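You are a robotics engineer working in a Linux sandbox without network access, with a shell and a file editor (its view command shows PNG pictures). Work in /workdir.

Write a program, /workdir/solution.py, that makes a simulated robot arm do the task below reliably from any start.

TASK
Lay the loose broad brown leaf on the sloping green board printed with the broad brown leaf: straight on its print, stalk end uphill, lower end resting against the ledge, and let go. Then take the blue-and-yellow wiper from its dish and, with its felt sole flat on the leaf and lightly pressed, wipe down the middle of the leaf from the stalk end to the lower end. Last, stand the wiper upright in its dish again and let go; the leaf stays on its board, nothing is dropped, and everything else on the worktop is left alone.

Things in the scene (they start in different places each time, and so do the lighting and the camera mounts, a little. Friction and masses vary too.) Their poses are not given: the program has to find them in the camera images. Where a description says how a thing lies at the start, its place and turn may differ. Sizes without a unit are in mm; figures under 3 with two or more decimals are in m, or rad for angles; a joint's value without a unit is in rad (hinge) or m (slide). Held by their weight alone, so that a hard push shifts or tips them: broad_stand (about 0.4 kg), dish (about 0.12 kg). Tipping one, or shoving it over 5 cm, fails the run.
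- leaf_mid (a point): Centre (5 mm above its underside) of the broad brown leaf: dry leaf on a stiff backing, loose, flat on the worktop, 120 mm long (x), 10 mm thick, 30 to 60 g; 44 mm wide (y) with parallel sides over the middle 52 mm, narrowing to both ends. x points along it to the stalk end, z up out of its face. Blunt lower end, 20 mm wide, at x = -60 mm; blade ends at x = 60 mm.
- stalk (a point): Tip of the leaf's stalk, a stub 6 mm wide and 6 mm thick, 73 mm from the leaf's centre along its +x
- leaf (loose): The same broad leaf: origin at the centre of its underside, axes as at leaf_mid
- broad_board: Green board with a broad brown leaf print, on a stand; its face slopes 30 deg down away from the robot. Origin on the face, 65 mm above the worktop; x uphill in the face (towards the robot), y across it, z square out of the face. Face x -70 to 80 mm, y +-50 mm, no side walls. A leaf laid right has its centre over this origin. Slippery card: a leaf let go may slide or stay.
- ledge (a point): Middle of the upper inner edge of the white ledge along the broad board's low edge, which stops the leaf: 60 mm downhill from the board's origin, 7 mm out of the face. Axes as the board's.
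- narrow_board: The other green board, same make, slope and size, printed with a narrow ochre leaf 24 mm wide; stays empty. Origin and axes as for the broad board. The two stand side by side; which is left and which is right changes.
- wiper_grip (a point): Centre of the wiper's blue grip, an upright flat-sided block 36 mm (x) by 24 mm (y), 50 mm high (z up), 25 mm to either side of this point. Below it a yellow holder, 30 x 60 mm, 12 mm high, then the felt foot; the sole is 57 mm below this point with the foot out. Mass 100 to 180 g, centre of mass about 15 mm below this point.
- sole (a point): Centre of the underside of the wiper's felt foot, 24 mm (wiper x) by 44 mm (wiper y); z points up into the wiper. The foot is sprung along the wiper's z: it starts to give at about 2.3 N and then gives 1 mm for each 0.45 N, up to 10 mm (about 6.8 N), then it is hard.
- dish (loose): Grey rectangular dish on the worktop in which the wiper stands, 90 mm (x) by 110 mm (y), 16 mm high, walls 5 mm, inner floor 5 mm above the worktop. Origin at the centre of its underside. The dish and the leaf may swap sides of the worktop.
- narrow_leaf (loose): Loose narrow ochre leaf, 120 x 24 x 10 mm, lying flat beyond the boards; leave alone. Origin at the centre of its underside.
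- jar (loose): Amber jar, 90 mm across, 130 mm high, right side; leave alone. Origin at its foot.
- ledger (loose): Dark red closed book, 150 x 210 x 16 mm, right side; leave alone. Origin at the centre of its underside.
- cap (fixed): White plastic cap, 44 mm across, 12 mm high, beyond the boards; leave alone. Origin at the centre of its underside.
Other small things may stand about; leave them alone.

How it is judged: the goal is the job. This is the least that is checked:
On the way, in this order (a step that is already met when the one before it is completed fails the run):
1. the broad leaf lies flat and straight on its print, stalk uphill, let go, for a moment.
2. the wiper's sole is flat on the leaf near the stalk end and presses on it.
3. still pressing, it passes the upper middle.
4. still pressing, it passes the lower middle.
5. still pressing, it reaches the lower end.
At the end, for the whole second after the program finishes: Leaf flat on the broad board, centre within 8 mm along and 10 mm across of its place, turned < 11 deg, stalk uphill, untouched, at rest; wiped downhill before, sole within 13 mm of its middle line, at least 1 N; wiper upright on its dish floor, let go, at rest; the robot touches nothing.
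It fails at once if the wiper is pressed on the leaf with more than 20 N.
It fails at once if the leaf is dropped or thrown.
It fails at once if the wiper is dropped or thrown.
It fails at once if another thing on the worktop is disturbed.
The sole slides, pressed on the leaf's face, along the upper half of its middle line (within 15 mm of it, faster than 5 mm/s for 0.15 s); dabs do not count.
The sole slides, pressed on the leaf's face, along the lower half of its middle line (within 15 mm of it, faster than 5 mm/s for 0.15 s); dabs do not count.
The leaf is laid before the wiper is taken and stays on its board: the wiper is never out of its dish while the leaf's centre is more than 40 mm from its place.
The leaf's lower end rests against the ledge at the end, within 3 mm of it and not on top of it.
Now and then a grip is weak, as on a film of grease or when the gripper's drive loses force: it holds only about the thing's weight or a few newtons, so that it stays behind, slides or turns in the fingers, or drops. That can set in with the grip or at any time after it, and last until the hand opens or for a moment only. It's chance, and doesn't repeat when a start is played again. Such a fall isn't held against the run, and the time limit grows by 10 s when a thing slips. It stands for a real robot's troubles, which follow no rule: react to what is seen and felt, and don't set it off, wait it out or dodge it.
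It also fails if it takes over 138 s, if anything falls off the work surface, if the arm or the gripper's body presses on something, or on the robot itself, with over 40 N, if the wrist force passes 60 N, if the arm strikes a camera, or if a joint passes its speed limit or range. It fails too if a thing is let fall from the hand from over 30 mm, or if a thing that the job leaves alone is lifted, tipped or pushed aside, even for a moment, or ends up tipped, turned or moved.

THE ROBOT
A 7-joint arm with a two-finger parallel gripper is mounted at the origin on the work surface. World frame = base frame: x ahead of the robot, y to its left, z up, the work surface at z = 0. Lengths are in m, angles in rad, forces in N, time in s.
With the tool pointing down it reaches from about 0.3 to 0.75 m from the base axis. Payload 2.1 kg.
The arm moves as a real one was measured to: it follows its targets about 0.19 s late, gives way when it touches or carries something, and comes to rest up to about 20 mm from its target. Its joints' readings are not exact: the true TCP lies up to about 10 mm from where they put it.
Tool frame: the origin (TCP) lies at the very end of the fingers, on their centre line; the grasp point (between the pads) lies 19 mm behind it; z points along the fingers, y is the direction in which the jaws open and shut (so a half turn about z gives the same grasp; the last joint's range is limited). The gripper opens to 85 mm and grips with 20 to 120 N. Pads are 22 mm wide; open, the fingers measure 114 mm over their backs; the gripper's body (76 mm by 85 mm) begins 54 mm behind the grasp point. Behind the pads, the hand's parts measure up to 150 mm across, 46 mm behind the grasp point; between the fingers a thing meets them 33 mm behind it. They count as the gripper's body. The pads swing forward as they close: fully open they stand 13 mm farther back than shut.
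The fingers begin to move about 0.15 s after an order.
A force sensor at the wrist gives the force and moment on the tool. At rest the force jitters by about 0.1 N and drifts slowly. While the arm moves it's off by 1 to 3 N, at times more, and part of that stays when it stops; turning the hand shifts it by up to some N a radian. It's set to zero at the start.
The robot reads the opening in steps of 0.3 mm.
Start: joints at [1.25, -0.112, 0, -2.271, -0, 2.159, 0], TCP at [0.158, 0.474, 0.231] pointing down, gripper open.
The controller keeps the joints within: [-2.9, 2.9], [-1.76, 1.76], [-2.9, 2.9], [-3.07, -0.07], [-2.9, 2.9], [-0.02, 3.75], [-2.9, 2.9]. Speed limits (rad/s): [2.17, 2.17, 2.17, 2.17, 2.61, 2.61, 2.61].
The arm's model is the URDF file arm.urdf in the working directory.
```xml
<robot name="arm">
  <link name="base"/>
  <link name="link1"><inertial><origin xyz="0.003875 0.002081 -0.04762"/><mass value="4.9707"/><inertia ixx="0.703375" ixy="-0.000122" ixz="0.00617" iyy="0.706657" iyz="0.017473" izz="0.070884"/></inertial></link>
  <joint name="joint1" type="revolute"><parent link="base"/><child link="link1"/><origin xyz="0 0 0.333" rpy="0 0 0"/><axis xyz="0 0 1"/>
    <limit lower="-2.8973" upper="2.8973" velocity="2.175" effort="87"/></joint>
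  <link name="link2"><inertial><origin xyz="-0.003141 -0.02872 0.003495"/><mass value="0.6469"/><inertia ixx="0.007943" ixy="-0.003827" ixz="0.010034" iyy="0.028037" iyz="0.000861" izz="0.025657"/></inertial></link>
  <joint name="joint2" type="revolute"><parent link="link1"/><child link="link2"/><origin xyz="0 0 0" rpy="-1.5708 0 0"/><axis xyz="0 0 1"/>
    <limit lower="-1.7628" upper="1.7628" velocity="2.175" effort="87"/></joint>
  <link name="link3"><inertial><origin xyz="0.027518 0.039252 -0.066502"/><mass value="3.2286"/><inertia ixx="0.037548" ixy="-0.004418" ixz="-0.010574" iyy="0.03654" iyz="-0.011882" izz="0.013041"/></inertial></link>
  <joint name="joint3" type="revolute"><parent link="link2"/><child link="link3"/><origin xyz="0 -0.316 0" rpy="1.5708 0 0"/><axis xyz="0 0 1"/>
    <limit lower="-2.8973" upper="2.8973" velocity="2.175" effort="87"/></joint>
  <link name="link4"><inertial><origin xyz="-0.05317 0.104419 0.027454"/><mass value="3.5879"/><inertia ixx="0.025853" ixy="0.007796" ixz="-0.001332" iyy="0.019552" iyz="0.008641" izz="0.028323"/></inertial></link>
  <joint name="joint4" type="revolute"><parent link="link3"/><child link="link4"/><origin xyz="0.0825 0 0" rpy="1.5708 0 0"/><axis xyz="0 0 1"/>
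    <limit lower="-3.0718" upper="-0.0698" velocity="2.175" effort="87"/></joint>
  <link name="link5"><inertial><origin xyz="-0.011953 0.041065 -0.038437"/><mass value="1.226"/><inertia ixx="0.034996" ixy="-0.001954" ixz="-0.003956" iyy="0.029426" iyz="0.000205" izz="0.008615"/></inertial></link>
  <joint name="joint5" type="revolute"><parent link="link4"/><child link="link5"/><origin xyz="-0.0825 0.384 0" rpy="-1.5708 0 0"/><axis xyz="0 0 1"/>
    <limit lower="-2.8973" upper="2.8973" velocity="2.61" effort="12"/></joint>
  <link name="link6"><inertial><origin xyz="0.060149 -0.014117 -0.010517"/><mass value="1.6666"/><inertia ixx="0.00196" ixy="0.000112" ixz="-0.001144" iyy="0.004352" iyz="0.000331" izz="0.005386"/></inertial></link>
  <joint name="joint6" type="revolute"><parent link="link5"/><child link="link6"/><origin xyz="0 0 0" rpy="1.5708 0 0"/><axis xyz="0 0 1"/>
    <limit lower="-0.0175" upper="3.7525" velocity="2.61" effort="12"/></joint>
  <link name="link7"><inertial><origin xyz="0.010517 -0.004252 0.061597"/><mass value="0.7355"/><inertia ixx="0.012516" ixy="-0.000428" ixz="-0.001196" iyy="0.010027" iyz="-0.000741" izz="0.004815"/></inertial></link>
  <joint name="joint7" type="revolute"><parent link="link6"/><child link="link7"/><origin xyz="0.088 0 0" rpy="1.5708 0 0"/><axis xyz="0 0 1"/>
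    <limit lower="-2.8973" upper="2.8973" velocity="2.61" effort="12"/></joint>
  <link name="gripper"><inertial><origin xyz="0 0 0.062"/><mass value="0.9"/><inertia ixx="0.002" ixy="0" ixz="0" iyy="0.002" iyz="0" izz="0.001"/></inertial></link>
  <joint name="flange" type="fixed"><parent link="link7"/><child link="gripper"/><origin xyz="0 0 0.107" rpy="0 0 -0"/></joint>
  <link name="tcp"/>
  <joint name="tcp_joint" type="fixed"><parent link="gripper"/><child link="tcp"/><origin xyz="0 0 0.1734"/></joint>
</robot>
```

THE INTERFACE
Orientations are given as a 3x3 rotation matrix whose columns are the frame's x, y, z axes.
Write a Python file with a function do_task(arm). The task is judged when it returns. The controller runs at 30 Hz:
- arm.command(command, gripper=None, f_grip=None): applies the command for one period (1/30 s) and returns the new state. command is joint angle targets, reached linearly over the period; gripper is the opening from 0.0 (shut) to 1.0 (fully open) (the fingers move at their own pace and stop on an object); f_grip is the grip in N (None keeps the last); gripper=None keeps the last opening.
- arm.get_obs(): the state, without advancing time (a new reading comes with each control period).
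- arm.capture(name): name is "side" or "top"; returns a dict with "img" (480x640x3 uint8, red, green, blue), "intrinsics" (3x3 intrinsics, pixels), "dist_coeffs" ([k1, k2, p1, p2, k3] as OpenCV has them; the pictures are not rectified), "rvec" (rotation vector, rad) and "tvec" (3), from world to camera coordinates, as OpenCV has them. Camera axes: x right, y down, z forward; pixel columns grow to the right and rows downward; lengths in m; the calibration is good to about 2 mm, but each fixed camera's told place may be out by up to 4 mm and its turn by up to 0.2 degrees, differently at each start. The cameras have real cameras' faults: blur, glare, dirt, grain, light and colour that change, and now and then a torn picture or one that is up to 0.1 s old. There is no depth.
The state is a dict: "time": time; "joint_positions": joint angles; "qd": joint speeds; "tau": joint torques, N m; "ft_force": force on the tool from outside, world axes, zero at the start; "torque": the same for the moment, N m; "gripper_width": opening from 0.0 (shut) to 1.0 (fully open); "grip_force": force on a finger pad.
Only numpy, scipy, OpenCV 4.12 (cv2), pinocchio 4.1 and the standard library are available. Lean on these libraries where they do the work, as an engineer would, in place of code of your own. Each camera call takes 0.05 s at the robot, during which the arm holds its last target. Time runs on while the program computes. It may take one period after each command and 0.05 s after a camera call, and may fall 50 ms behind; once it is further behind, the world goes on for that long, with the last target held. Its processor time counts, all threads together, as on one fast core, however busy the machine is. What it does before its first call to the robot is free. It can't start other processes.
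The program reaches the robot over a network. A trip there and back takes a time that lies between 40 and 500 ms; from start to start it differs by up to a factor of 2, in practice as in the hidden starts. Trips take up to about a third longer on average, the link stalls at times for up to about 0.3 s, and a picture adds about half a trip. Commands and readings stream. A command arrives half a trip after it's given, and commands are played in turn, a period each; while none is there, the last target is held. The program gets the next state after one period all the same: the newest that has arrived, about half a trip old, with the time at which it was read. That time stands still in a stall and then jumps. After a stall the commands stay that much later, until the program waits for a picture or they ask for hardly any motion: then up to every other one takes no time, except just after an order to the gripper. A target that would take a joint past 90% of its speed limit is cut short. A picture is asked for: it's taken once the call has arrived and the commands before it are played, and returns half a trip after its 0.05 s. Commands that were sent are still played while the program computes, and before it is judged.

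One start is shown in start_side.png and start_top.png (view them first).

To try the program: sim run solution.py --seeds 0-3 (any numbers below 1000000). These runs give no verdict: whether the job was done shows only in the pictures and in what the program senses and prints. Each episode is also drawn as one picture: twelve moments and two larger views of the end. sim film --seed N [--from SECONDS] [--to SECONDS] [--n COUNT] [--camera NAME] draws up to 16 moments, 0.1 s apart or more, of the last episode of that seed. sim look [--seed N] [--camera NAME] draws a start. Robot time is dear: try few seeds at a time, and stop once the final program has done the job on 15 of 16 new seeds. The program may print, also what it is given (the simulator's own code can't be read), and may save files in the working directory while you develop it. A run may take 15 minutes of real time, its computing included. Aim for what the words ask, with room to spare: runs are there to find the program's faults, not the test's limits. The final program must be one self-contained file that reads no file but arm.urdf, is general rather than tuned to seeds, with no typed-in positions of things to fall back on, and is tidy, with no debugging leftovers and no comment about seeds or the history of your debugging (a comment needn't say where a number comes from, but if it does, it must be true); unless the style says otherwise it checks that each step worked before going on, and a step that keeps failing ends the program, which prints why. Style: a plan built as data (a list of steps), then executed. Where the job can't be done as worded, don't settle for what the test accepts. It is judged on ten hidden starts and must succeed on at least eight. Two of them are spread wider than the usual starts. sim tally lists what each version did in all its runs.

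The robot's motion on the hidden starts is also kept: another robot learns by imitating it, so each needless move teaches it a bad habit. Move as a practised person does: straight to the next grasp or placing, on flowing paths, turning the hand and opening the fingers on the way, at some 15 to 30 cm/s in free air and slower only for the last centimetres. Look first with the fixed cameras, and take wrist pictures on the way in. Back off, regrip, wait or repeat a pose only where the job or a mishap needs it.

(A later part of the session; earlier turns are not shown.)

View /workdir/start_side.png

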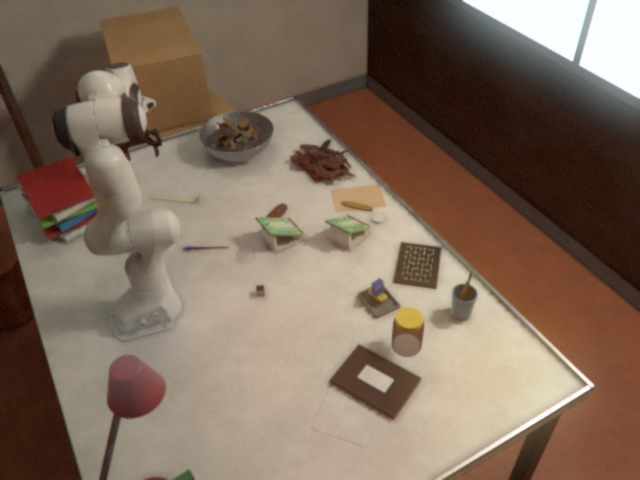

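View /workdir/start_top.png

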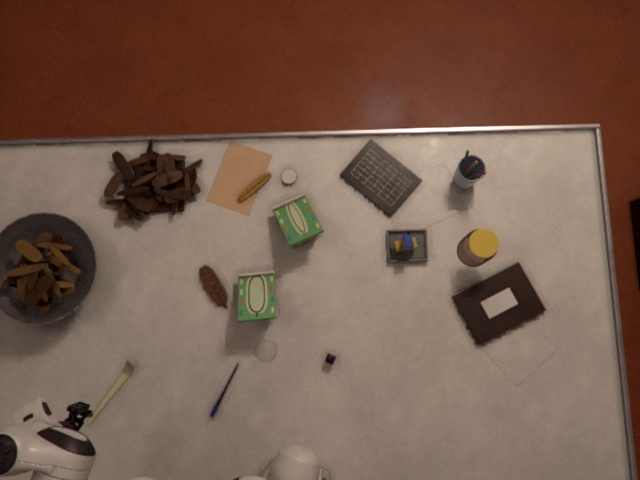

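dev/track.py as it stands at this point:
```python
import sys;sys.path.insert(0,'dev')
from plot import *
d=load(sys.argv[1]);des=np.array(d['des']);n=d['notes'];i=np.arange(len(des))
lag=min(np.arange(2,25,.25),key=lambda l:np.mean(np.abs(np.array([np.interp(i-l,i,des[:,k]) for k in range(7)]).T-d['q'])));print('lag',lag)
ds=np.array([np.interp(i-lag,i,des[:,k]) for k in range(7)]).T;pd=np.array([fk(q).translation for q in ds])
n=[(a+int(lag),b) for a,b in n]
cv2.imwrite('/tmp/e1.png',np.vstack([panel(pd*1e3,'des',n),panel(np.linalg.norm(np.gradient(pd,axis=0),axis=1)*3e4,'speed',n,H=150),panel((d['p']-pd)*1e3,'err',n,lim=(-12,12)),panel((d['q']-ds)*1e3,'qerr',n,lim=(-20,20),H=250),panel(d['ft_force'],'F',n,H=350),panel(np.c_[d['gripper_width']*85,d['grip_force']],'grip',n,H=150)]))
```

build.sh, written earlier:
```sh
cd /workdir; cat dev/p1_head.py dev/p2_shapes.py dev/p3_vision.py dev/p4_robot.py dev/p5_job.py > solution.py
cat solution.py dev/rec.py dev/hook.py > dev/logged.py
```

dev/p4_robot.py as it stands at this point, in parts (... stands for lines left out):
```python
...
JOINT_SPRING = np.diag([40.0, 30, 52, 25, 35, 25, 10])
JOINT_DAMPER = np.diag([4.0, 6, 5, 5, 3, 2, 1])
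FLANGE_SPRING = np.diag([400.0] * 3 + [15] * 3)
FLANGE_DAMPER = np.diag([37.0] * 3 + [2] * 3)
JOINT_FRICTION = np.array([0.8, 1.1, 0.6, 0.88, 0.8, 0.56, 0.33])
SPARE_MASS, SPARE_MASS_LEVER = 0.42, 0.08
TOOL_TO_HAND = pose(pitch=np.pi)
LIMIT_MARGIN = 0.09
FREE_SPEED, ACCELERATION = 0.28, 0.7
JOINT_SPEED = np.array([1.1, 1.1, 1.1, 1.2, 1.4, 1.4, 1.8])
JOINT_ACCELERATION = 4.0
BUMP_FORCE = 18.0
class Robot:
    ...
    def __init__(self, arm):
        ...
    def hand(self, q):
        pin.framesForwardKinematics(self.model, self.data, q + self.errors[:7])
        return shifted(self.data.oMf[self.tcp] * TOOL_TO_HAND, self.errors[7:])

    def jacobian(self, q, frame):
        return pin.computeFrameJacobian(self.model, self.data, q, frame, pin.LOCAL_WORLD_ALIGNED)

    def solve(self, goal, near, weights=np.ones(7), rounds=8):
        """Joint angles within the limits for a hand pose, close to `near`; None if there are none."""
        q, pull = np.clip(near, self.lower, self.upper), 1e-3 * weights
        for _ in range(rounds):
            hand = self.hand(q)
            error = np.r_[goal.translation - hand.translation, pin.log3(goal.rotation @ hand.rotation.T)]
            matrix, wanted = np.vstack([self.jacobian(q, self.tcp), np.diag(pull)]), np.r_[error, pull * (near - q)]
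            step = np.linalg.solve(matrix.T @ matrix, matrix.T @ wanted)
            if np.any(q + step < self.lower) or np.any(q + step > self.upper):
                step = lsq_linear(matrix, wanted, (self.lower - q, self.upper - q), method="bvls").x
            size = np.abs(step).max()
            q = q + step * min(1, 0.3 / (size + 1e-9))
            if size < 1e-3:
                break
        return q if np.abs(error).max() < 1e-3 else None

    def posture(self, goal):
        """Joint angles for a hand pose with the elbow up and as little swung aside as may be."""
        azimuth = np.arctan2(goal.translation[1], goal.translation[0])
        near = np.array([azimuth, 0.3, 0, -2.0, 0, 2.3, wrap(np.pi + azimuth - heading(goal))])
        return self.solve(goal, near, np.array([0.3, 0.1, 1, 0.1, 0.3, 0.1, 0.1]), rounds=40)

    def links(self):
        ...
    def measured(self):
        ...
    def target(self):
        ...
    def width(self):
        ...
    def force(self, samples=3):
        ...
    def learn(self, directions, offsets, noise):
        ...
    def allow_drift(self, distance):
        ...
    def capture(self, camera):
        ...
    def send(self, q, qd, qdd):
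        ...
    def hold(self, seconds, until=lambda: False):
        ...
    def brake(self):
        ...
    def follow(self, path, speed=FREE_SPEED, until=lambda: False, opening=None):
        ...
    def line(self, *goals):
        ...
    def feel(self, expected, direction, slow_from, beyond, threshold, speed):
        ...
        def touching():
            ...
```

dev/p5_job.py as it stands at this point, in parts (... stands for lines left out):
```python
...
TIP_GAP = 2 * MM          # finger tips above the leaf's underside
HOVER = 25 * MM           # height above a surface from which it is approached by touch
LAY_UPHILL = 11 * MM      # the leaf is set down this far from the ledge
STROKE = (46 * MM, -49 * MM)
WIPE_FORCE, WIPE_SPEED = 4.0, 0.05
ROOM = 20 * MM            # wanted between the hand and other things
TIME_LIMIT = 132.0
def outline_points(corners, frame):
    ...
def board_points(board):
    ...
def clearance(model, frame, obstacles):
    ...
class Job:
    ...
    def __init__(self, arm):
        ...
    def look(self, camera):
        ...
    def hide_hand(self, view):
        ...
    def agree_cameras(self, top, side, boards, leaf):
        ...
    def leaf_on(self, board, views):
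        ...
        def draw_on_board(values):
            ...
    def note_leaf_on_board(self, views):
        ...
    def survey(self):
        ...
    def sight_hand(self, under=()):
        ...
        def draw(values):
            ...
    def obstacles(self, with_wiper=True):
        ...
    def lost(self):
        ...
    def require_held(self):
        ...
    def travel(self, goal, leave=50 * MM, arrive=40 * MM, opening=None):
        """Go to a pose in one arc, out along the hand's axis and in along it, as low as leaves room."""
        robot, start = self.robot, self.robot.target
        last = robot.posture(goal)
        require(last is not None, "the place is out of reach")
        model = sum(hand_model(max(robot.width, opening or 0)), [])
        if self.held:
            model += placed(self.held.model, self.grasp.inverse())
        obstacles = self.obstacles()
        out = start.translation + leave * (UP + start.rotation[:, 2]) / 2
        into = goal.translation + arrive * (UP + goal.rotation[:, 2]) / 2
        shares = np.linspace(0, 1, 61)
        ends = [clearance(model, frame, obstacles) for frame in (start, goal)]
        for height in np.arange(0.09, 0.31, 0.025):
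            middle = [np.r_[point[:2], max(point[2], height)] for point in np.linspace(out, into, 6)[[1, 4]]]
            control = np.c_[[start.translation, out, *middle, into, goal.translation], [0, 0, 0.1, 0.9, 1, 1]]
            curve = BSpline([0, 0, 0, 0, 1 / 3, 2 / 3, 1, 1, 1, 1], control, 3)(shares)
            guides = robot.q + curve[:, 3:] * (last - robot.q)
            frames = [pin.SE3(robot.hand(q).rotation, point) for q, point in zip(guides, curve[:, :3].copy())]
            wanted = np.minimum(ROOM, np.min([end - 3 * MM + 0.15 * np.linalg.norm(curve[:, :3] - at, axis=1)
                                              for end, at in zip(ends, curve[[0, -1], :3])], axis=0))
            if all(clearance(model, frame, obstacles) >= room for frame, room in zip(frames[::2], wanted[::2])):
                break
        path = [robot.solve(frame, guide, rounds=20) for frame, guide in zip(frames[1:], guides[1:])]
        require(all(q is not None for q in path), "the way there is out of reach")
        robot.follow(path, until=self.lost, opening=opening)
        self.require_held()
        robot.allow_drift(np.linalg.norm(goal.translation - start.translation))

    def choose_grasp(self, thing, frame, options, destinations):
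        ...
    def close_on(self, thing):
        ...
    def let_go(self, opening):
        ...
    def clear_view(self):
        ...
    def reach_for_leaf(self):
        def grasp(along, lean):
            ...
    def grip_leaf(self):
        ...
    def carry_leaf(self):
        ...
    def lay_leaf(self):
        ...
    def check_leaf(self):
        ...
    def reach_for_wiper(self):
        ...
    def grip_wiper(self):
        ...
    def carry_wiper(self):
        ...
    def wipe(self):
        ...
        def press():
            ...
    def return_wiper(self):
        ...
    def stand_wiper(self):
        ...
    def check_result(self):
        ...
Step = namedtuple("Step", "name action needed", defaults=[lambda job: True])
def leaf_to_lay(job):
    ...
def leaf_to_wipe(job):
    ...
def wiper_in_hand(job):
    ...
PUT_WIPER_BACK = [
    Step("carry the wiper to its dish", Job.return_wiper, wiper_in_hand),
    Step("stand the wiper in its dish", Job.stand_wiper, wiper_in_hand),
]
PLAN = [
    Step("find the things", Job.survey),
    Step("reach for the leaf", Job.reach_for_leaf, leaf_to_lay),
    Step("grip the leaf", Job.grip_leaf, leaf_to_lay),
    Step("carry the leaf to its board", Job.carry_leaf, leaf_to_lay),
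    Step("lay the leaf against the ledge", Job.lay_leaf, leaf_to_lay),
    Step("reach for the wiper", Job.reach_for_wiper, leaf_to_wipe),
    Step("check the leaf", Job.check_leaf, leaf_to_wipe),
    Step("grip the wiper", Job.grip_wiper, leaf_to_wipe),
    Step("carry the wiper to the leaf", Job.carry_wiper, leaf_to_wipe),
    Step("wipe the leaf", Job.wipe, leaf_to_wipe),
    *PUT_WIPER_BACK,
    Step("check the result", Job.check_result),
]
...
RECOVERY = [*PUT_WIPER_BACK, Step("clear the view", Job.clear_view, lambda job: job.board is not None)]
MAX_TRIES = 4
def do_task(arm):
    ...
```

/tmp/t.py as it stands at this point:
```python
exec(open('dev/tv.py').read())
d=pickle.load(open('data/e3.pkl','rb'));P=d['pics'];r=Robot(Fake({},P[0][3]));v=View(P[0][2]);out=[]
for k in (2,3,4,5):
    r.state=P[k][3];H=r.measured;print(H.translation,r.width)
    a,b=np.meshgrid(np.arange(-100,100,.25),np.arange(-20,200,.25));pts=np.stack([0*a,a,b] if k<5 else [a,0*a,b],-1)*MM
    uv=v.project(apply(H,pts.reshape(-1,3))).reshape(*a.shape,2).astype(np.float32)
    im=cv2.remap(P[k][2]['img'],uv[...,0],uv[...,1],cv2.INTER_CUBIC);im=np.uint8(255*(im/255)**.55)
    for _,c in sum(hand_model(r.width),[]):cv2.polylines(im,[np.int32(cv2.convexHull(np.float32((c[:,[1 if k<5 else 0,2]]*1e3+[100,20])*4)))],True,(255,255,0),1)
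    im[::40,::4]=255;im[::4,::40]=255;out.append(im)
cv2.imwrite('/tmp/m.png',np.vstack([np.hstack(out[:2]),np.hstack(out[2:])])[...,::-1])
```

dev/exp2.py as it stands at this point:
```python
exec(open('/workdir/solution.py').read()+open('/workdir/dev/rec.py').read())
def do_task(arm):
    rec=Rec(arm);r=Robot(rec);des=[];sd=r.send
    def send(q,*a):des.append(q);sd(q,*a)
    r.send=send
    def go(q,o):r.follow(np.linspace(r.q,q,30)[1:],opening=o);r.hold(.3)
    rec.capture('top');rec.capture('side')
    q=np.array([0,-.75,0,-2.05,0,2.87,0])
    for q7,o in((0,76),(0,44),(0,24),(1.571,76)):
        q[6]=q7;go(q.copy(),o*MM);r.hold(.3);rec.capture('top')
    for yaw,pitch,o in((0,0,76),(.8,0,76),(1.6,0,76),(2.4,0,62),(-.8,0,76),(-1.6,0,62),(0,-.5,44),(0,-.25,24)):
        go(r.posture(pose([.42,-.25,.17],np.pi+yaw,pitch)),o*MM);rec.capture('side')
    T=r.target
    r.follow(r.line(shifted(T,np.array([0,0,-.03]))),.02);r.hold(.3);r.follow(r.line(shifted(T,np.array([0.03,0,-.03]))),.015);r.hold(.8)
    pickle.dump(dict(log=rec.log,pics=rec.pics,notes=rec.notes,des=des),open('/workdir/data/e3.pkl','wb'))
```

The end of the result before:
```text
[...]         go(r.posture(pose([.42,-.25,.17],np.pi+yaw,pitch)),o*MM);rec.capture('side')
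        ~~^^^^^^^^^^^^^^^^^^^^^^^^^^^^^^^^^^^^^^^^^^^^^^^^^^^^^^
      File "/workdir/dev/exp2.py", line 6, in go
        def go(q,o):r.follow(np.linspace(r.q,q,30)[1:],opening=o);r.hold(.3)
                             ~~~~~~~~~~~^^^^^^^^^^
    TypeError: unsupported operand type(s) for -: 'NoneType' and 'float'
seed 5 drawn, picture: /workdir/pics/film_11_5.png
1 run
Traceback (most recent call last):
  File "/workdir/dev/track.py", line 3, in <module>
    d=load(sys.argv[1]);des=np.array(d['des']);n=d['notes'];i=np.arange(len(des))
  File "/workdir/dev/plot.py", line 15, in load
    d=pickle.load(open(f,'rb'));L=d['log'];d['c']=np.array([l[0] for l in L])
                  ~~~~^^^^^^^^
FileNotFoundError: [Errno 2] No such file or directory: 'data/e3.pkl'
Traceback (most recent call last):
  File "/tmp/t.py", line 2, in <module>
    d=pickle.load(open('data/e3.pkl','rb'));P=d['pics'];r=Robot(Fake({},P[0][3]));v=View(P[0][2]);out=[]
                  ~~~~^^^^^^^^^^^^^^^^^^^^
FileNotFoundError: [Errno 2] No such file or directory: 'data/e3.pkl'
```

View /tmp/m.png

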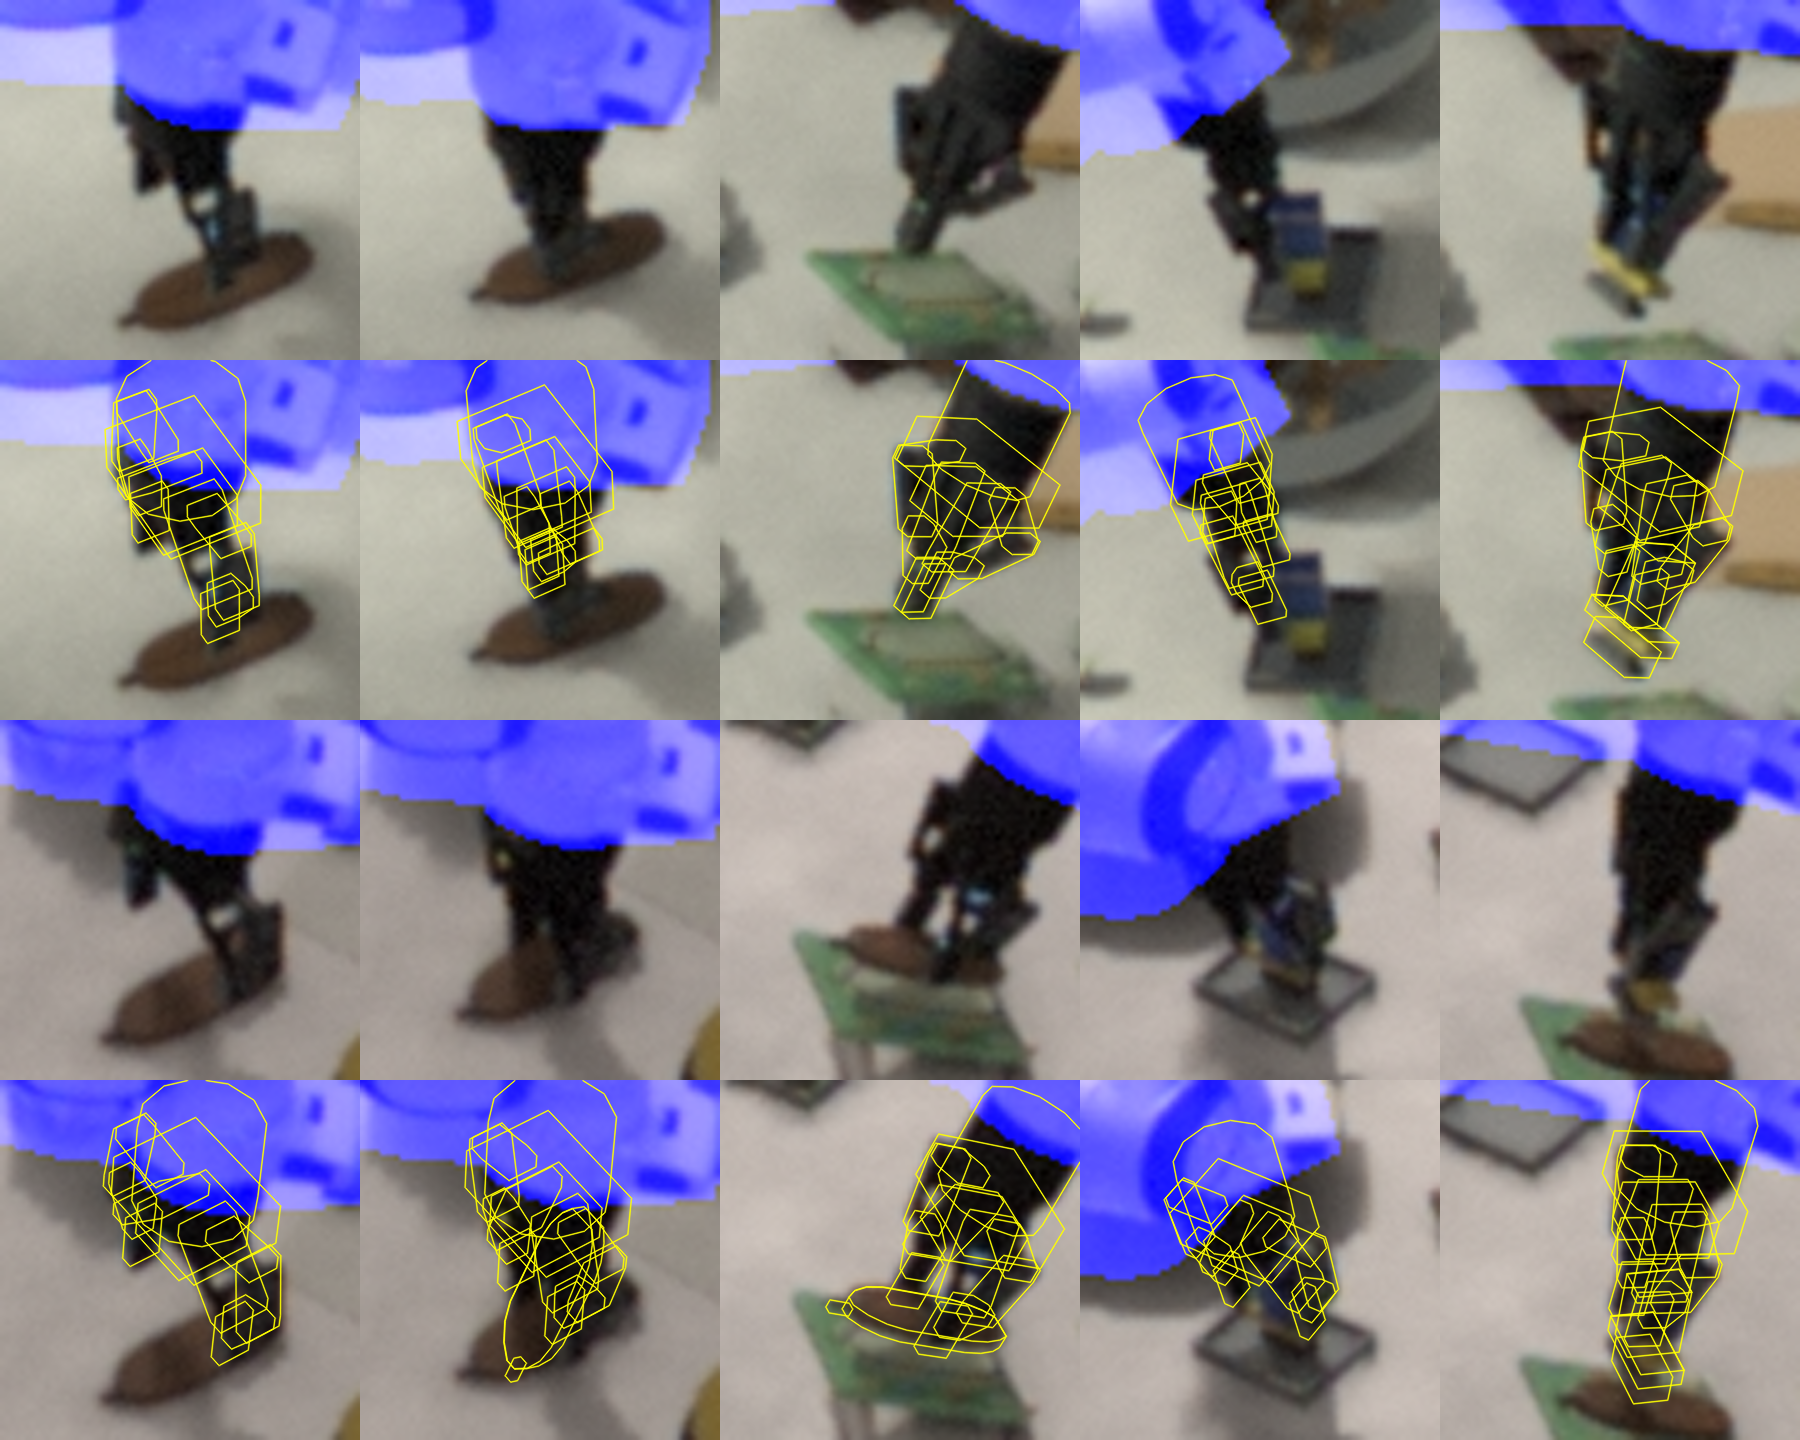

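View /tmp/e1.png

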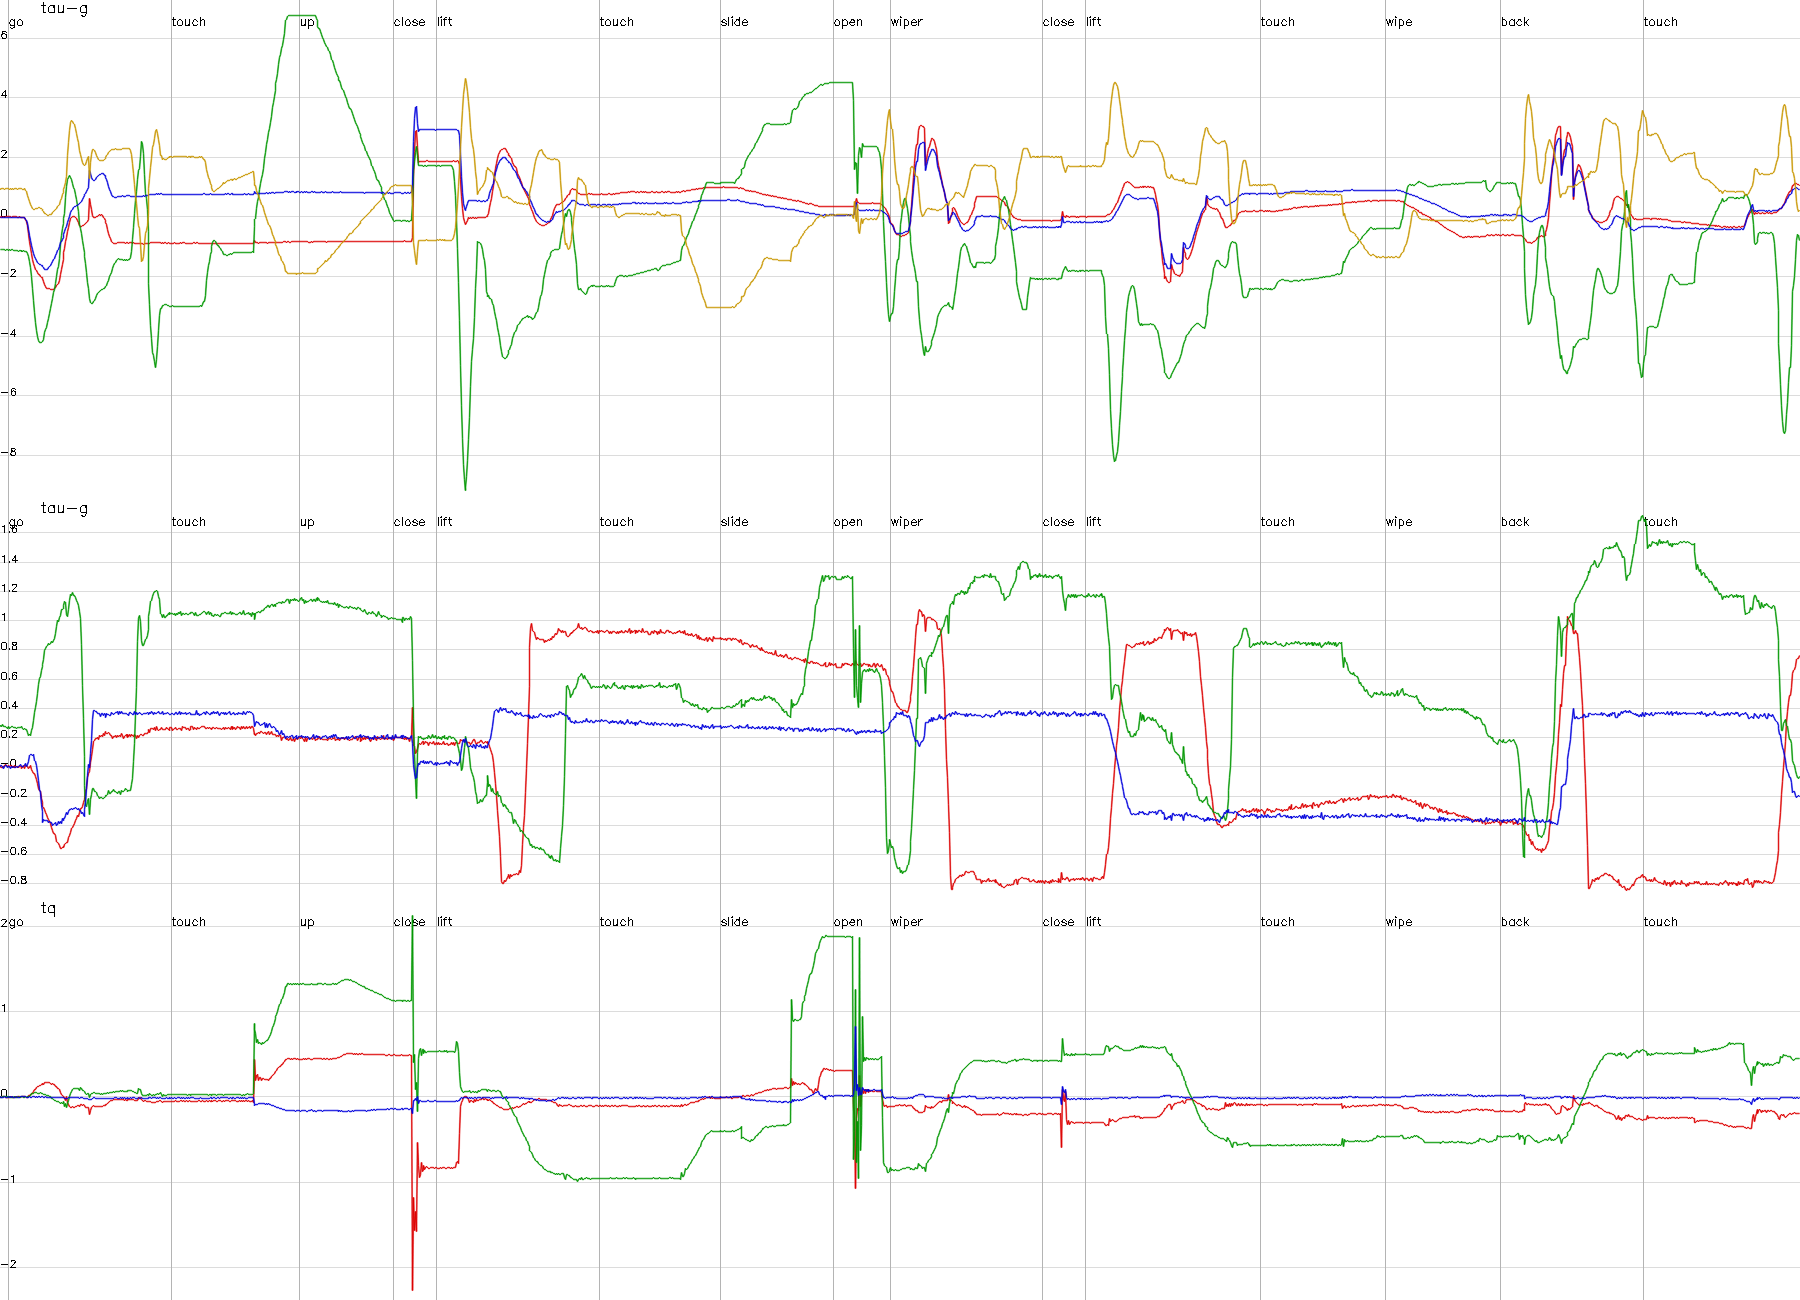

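```bash
cd /workdir; cat > /tmp/t.py <<'E'
exec(open('dev/tv.py').read())
np.set_printoptions(precision=2)
d=pickle.load(open('data/s0.pkl','rb'));r=Robot(Fake({},d['obs']))
for R in (.42,.5,.6,.7):
  for z in (0.,.03):
    G=pose([R,0,z],np.pi);q=r.posture(G);print(R,z,q)
    if z:continue
    for q3 in np.arange(.1,1.6,.1):
        n=q.copy();n[2]=q3;q=r.solve(G,n,np.array([.01,.01,1,.01,.01,.01,.01]),40)
        if q is None:break
        if round(q3*10)%3==0:print('    ',q,r.data.oMi[4].translation)
E
python3 /tmp/t.py
```

```text
0.42 0.0 [-0.    0.2  -0.   -2.65 -0.    2.86  0.  ]
     [-0.35  0.22  0.3  -2.65 -0.22  2.85  0.16] [ 0.14 -0.03  0.62]
     [-0.69  0.26  0.6  -2.63 -0.47  2.82  0.34] [ 0.14 -0.06  0.62]
     [-1.05  0.38  0.9  -2.6  -0.79  2.72  0.57] [ 0.14 -0.11  0.61]
     [-1.38  0.71  1.2  -2.54 -1.21  2.43  0.82] [ 0.12 -0.21  0.55]
     [-1.63  1.67  1.44 -2.53 -1.73  1.56  0.9 ] [ 0.06 -0.32  0.29]
0.42 0.03 [-0.    0.11 -0.   -2.66 -0.    2.77  0.  ]
0.5 0.0 [-0.    0.35 -0.   -2.39 -0.    2.74  0.  ]
     [-0.33  0.37  0.3  -2.38 -0.27  2.72  0.19] [ 0.19 -0.04  0.6 ]
     [-0.67  0.44  0.6  -2.36 -0.55  2.67  0.39] [ 0.18 -0.08  0.59]
     [-0.98  0.6   0.9  -2.33 -0.88  2.53  0.61] [ 0.18 -0.15  0.57]
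     [-1.26  0.96  1.2  -2.28 -1.26  2.22  0.8 ] [ 0.16 -0.24  0.49]
     [-1.43  1.67  1.48 -2.27 -1.71  1.58  0.85] [ 0.13 -0.3   0.29]
0.5 0.03 [-0.    0.27 -0.   -2.4  -0.    2.67  0.  ]
0.6 0.0 [-0.    0.55 -0.   -2.02 -0.    2.57  0.  ]
     [-0.3   0.58  0.3  -2.01 -0.29  2.55  0.2 ] [ 0.23 -0.05  0.56]
     [-0.6   0.66  0.6  -1.99 -0.6   2.47  0.39] [ 0.23 -0.1   0.54]
     [-0.86  0.84  0.9  -1.96 -0.92  2.32  0.57] [ 0.23 -0.16  0.51]
     [-1.07  1.16  1.2  -1.92 -1.28  2.04  0.71] [ 0.21 -0.23  0.43]
     [-1.17  1.64  1.5  -1.91 -1.66  1.61  0.74] [ 0.2  -0.26  0.3 ]
0.6 0.03 [-0.    0.49 -0.   -2.03 -0.    2.52  0.  ]
0.7 0.0 [ 0.    0.79 -0.   -1.57 -0.    2.36  0.  ]
     [-0.25  0.82  0.3  -1.56 -0.31  2.34  0.17] [ 0.28 -0.05  0.49]
     [-0.48  0.92  0.6  -1.54 -0.62  2.26  0.33] [ 0.28 -0.09  0.47]
     [-0.68  1.08  0.9  -1.51 -0.94  2.11  0.47] [ 0.28 -0.14  0.44]
     [-0.82  1.32  1.2  -1.48 -1.27  1.9   0.56] [ 0.27 -0.18  0.38]
     [-0.89  1.62  1.5  -1.47 -1.61  1.65  0.59] [ 0.26 -0.19  0.31]
0.7 0.03 [ 0.    0.74 -0.   -1.58 -0.    2.32  0.  ]
```

```bash
cd /workdir; cat > /tmp/t.py <<'E'
exec(open('dev/tv.py').read())
np.set_printoptions(precision=2)
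d=pickle.load(open('data/s0.pkl','rb'));r=Robot(Fake({},d['obs']))
for R in (.42,.5,.6,.72):
  for z in (0.03,.17):
    for y in (2.9,3.0,3.13):
        t=time.time();q=r.posture(pose([R,0,z],np.pi+y));print(R,z,y,q,'%.3f'%(time.time()-t))
E
python3 /tmp/t.py
```

```text
0.42 0.03 2.9 [-0.44  0.12  0.41 -2.66 -0.13  2.77 -2.81] 0.002
0.42 0.03 3.0 [-0.78  0.15  0.73 -2.66 -0.27  2.76 -2.81] 0.001
0.42 0.03 3.13 [-1.06  0.21  0.98 -2.64 -0.45  2.73 -2.81] 0.001
0.42 0.17 2.9 [ 0.33 -0.27 -0.34 -2.6  -0.12  2.34 -2.81] 0.002
0.42 0.17 3.0 None 0.007
0.42 0.17 3.13 None 0.006
0.5 0.03 2.9 [-0.23  0.28  0.22 -2.4  -0.13  2.67 -2.81] 0.001
0.5 0.03 3.0 [-0.46  0.3   0.43 -2.39 -0.27  2.65 -2.81] 0.001
0.5 0.03 3.13 [-0.72  0.36  0.68 -2.38 -0.46  2.62 -2.81] 0.001
0.5 0.17 2.9 None 0.004
0.5 0.17 3.0 None 0.005
0.5 0.17 3.13 None 0.004
0.6 0.03 2.9 [-0.17  0.49  0.17 -2.03 -0.14  2.51 -2.81] 0.001
0.6 0.03 3.0 [-0.35  0.52  0.35 -2.02 -0.29  2.49 -2.81] 0.001
0.6 0.03 3.13 [-0.57  0.58  0.58 -2.01 -0.49  2.45 -2.81] 0.001
0.6 0.17 2.9 [-0.4   0.27  0.42 -1.98 -0.14  2.22 -2.81] 0.001
0.6 0.17 3.0 [-0.72  0.34  0.77 -1.97 -0.29  2.2  -2.81] 0.001
0.6 0.17 3.13 [-0.97  0.47  1.06 -1.96 -0.49  2.14 -2.81] 0.001
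0.72 0.03 2.9 [-0.14  0.81  0.18 -1.46 -0.17  2.26 -2.81] 0.001
0.72 0.03 3.0 [-0.3   0.85  0.39 -1.45 -0.36  2.23 -2.81] 0.001
0.72 0.03 3.13 [-0.49  0.94  0.66 -1.43 -0.64  2.15 -2.81] 0.001
0.72 0.17 2.9 [-0.2   0.63  0.27 -1.4  -0.18  2.01 -2.81] 0.001
0.72 0.17 3.0 [-0.4   0.69  0.55 -1.39 -0.37  1.98 -2.81] 0.001
0.72 0.17 3.13 [-0.62  0.83  0.9  -1.37 -0.65  1.89 -2.81] 0.001
```

```bash
cd /workdir; python3 - <<'E'
p='dev/p4_robot.py';s=open(p).read()
s=s.replace("def solve(self, goal, near, weights=np.ones(7), rounds=8):","def solve(self, goal, near, weights=np.ones(7), tolerance=1e-3):").replace("for _ in range(rounds):","for _ in range(40):").replace("np.abs(error).max() < 1e-3","np.abs(error).max() < tolerance").replace(", rounds=40)",")")
open(p,'w').write(s)
p='dev/p5_job.py';s=open(p).read()
s=s.replace("robot.solve(frame, guide, rounds=20)","robot.solve(frame, guide, np.full(7, 25), 0.03)")
open(p,'w').write(s)
E
sh dev/build.sh; sed -i 's/(2.4,0,62)/(2.1,0,62)/;s/\[.42,-.25,.17\]/[.42,-.3,.15]/' dev/exp2.py; sim run dev/exp2.py --seeds 5 && python3 dev/track.py data/e3.pkl
cat > /tmp/t2.py <<'E'
exec(open('dev/tv.py').read())
d=pickle.load(open('data/e3.pkl','rb'));P=d['pics'];r=Robot(Fake({},P[0][3]));v=View(P[0][2]);out=[]
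for k in (2,3,4,5):
    r.state=P[k][3];H=r.measured;print(H.translation,r.width)
    a,b=np.meshgrid(np.arange(-100,100,.25),np.arange(-20,200,.25));pts=np.stack([0*a,a,b] if k<5 else [a,0*a,b],-1)*MM
    uv=v.project(apply(H,pts.reshape(-1,3))).reshape(*a.shape,2).astype(np.float32)
    im=cv2.remap(P[k][2]['img'],uv[...,0],uv[...,1],cv2.INTER_CUBIC);im=np.uint8(255*(im/255)**.55)
    for _,c in sum(hand_model(r.width),[]):cv2.polylines(im,[np.int32(cv2.convexHull(np.float32((c[:,[1 if k<5 else 0,2]]*1e3+[100,20])*4)))],True,(255,255,0),1)
    im[::40,::4]=255;im[::4,::40]=255;out.append(im)
cv2.imwrite('/tmp/m.png',np.vstack([np.hstack(out[:2]),np.hstack(out[2:])])[...,::-1])
E
python3 /tmp/t2.py
```

```text
seed 5: ran (37.03 s)
  peaks (forces smoothed over 0.04 s; joint_speed as a share of its limit): {'wrist_N': 1.16, 'joint_speed': 0.69}
seed 5 drawn, picture: /workdir/pics/film_12_5.png
1 run
lag 10.25
[ 0.5 -0.   0.9] 0.07609391100702576
[ 0.5 -0.   0.9] 0.043953161592505854
[ 0.5 -0.   0.9] 0.02389953161592506
[ 0.5 -0.   0.9] 0.07609391100702576
```

View /tmp/m.png

View /tmp/e1.png

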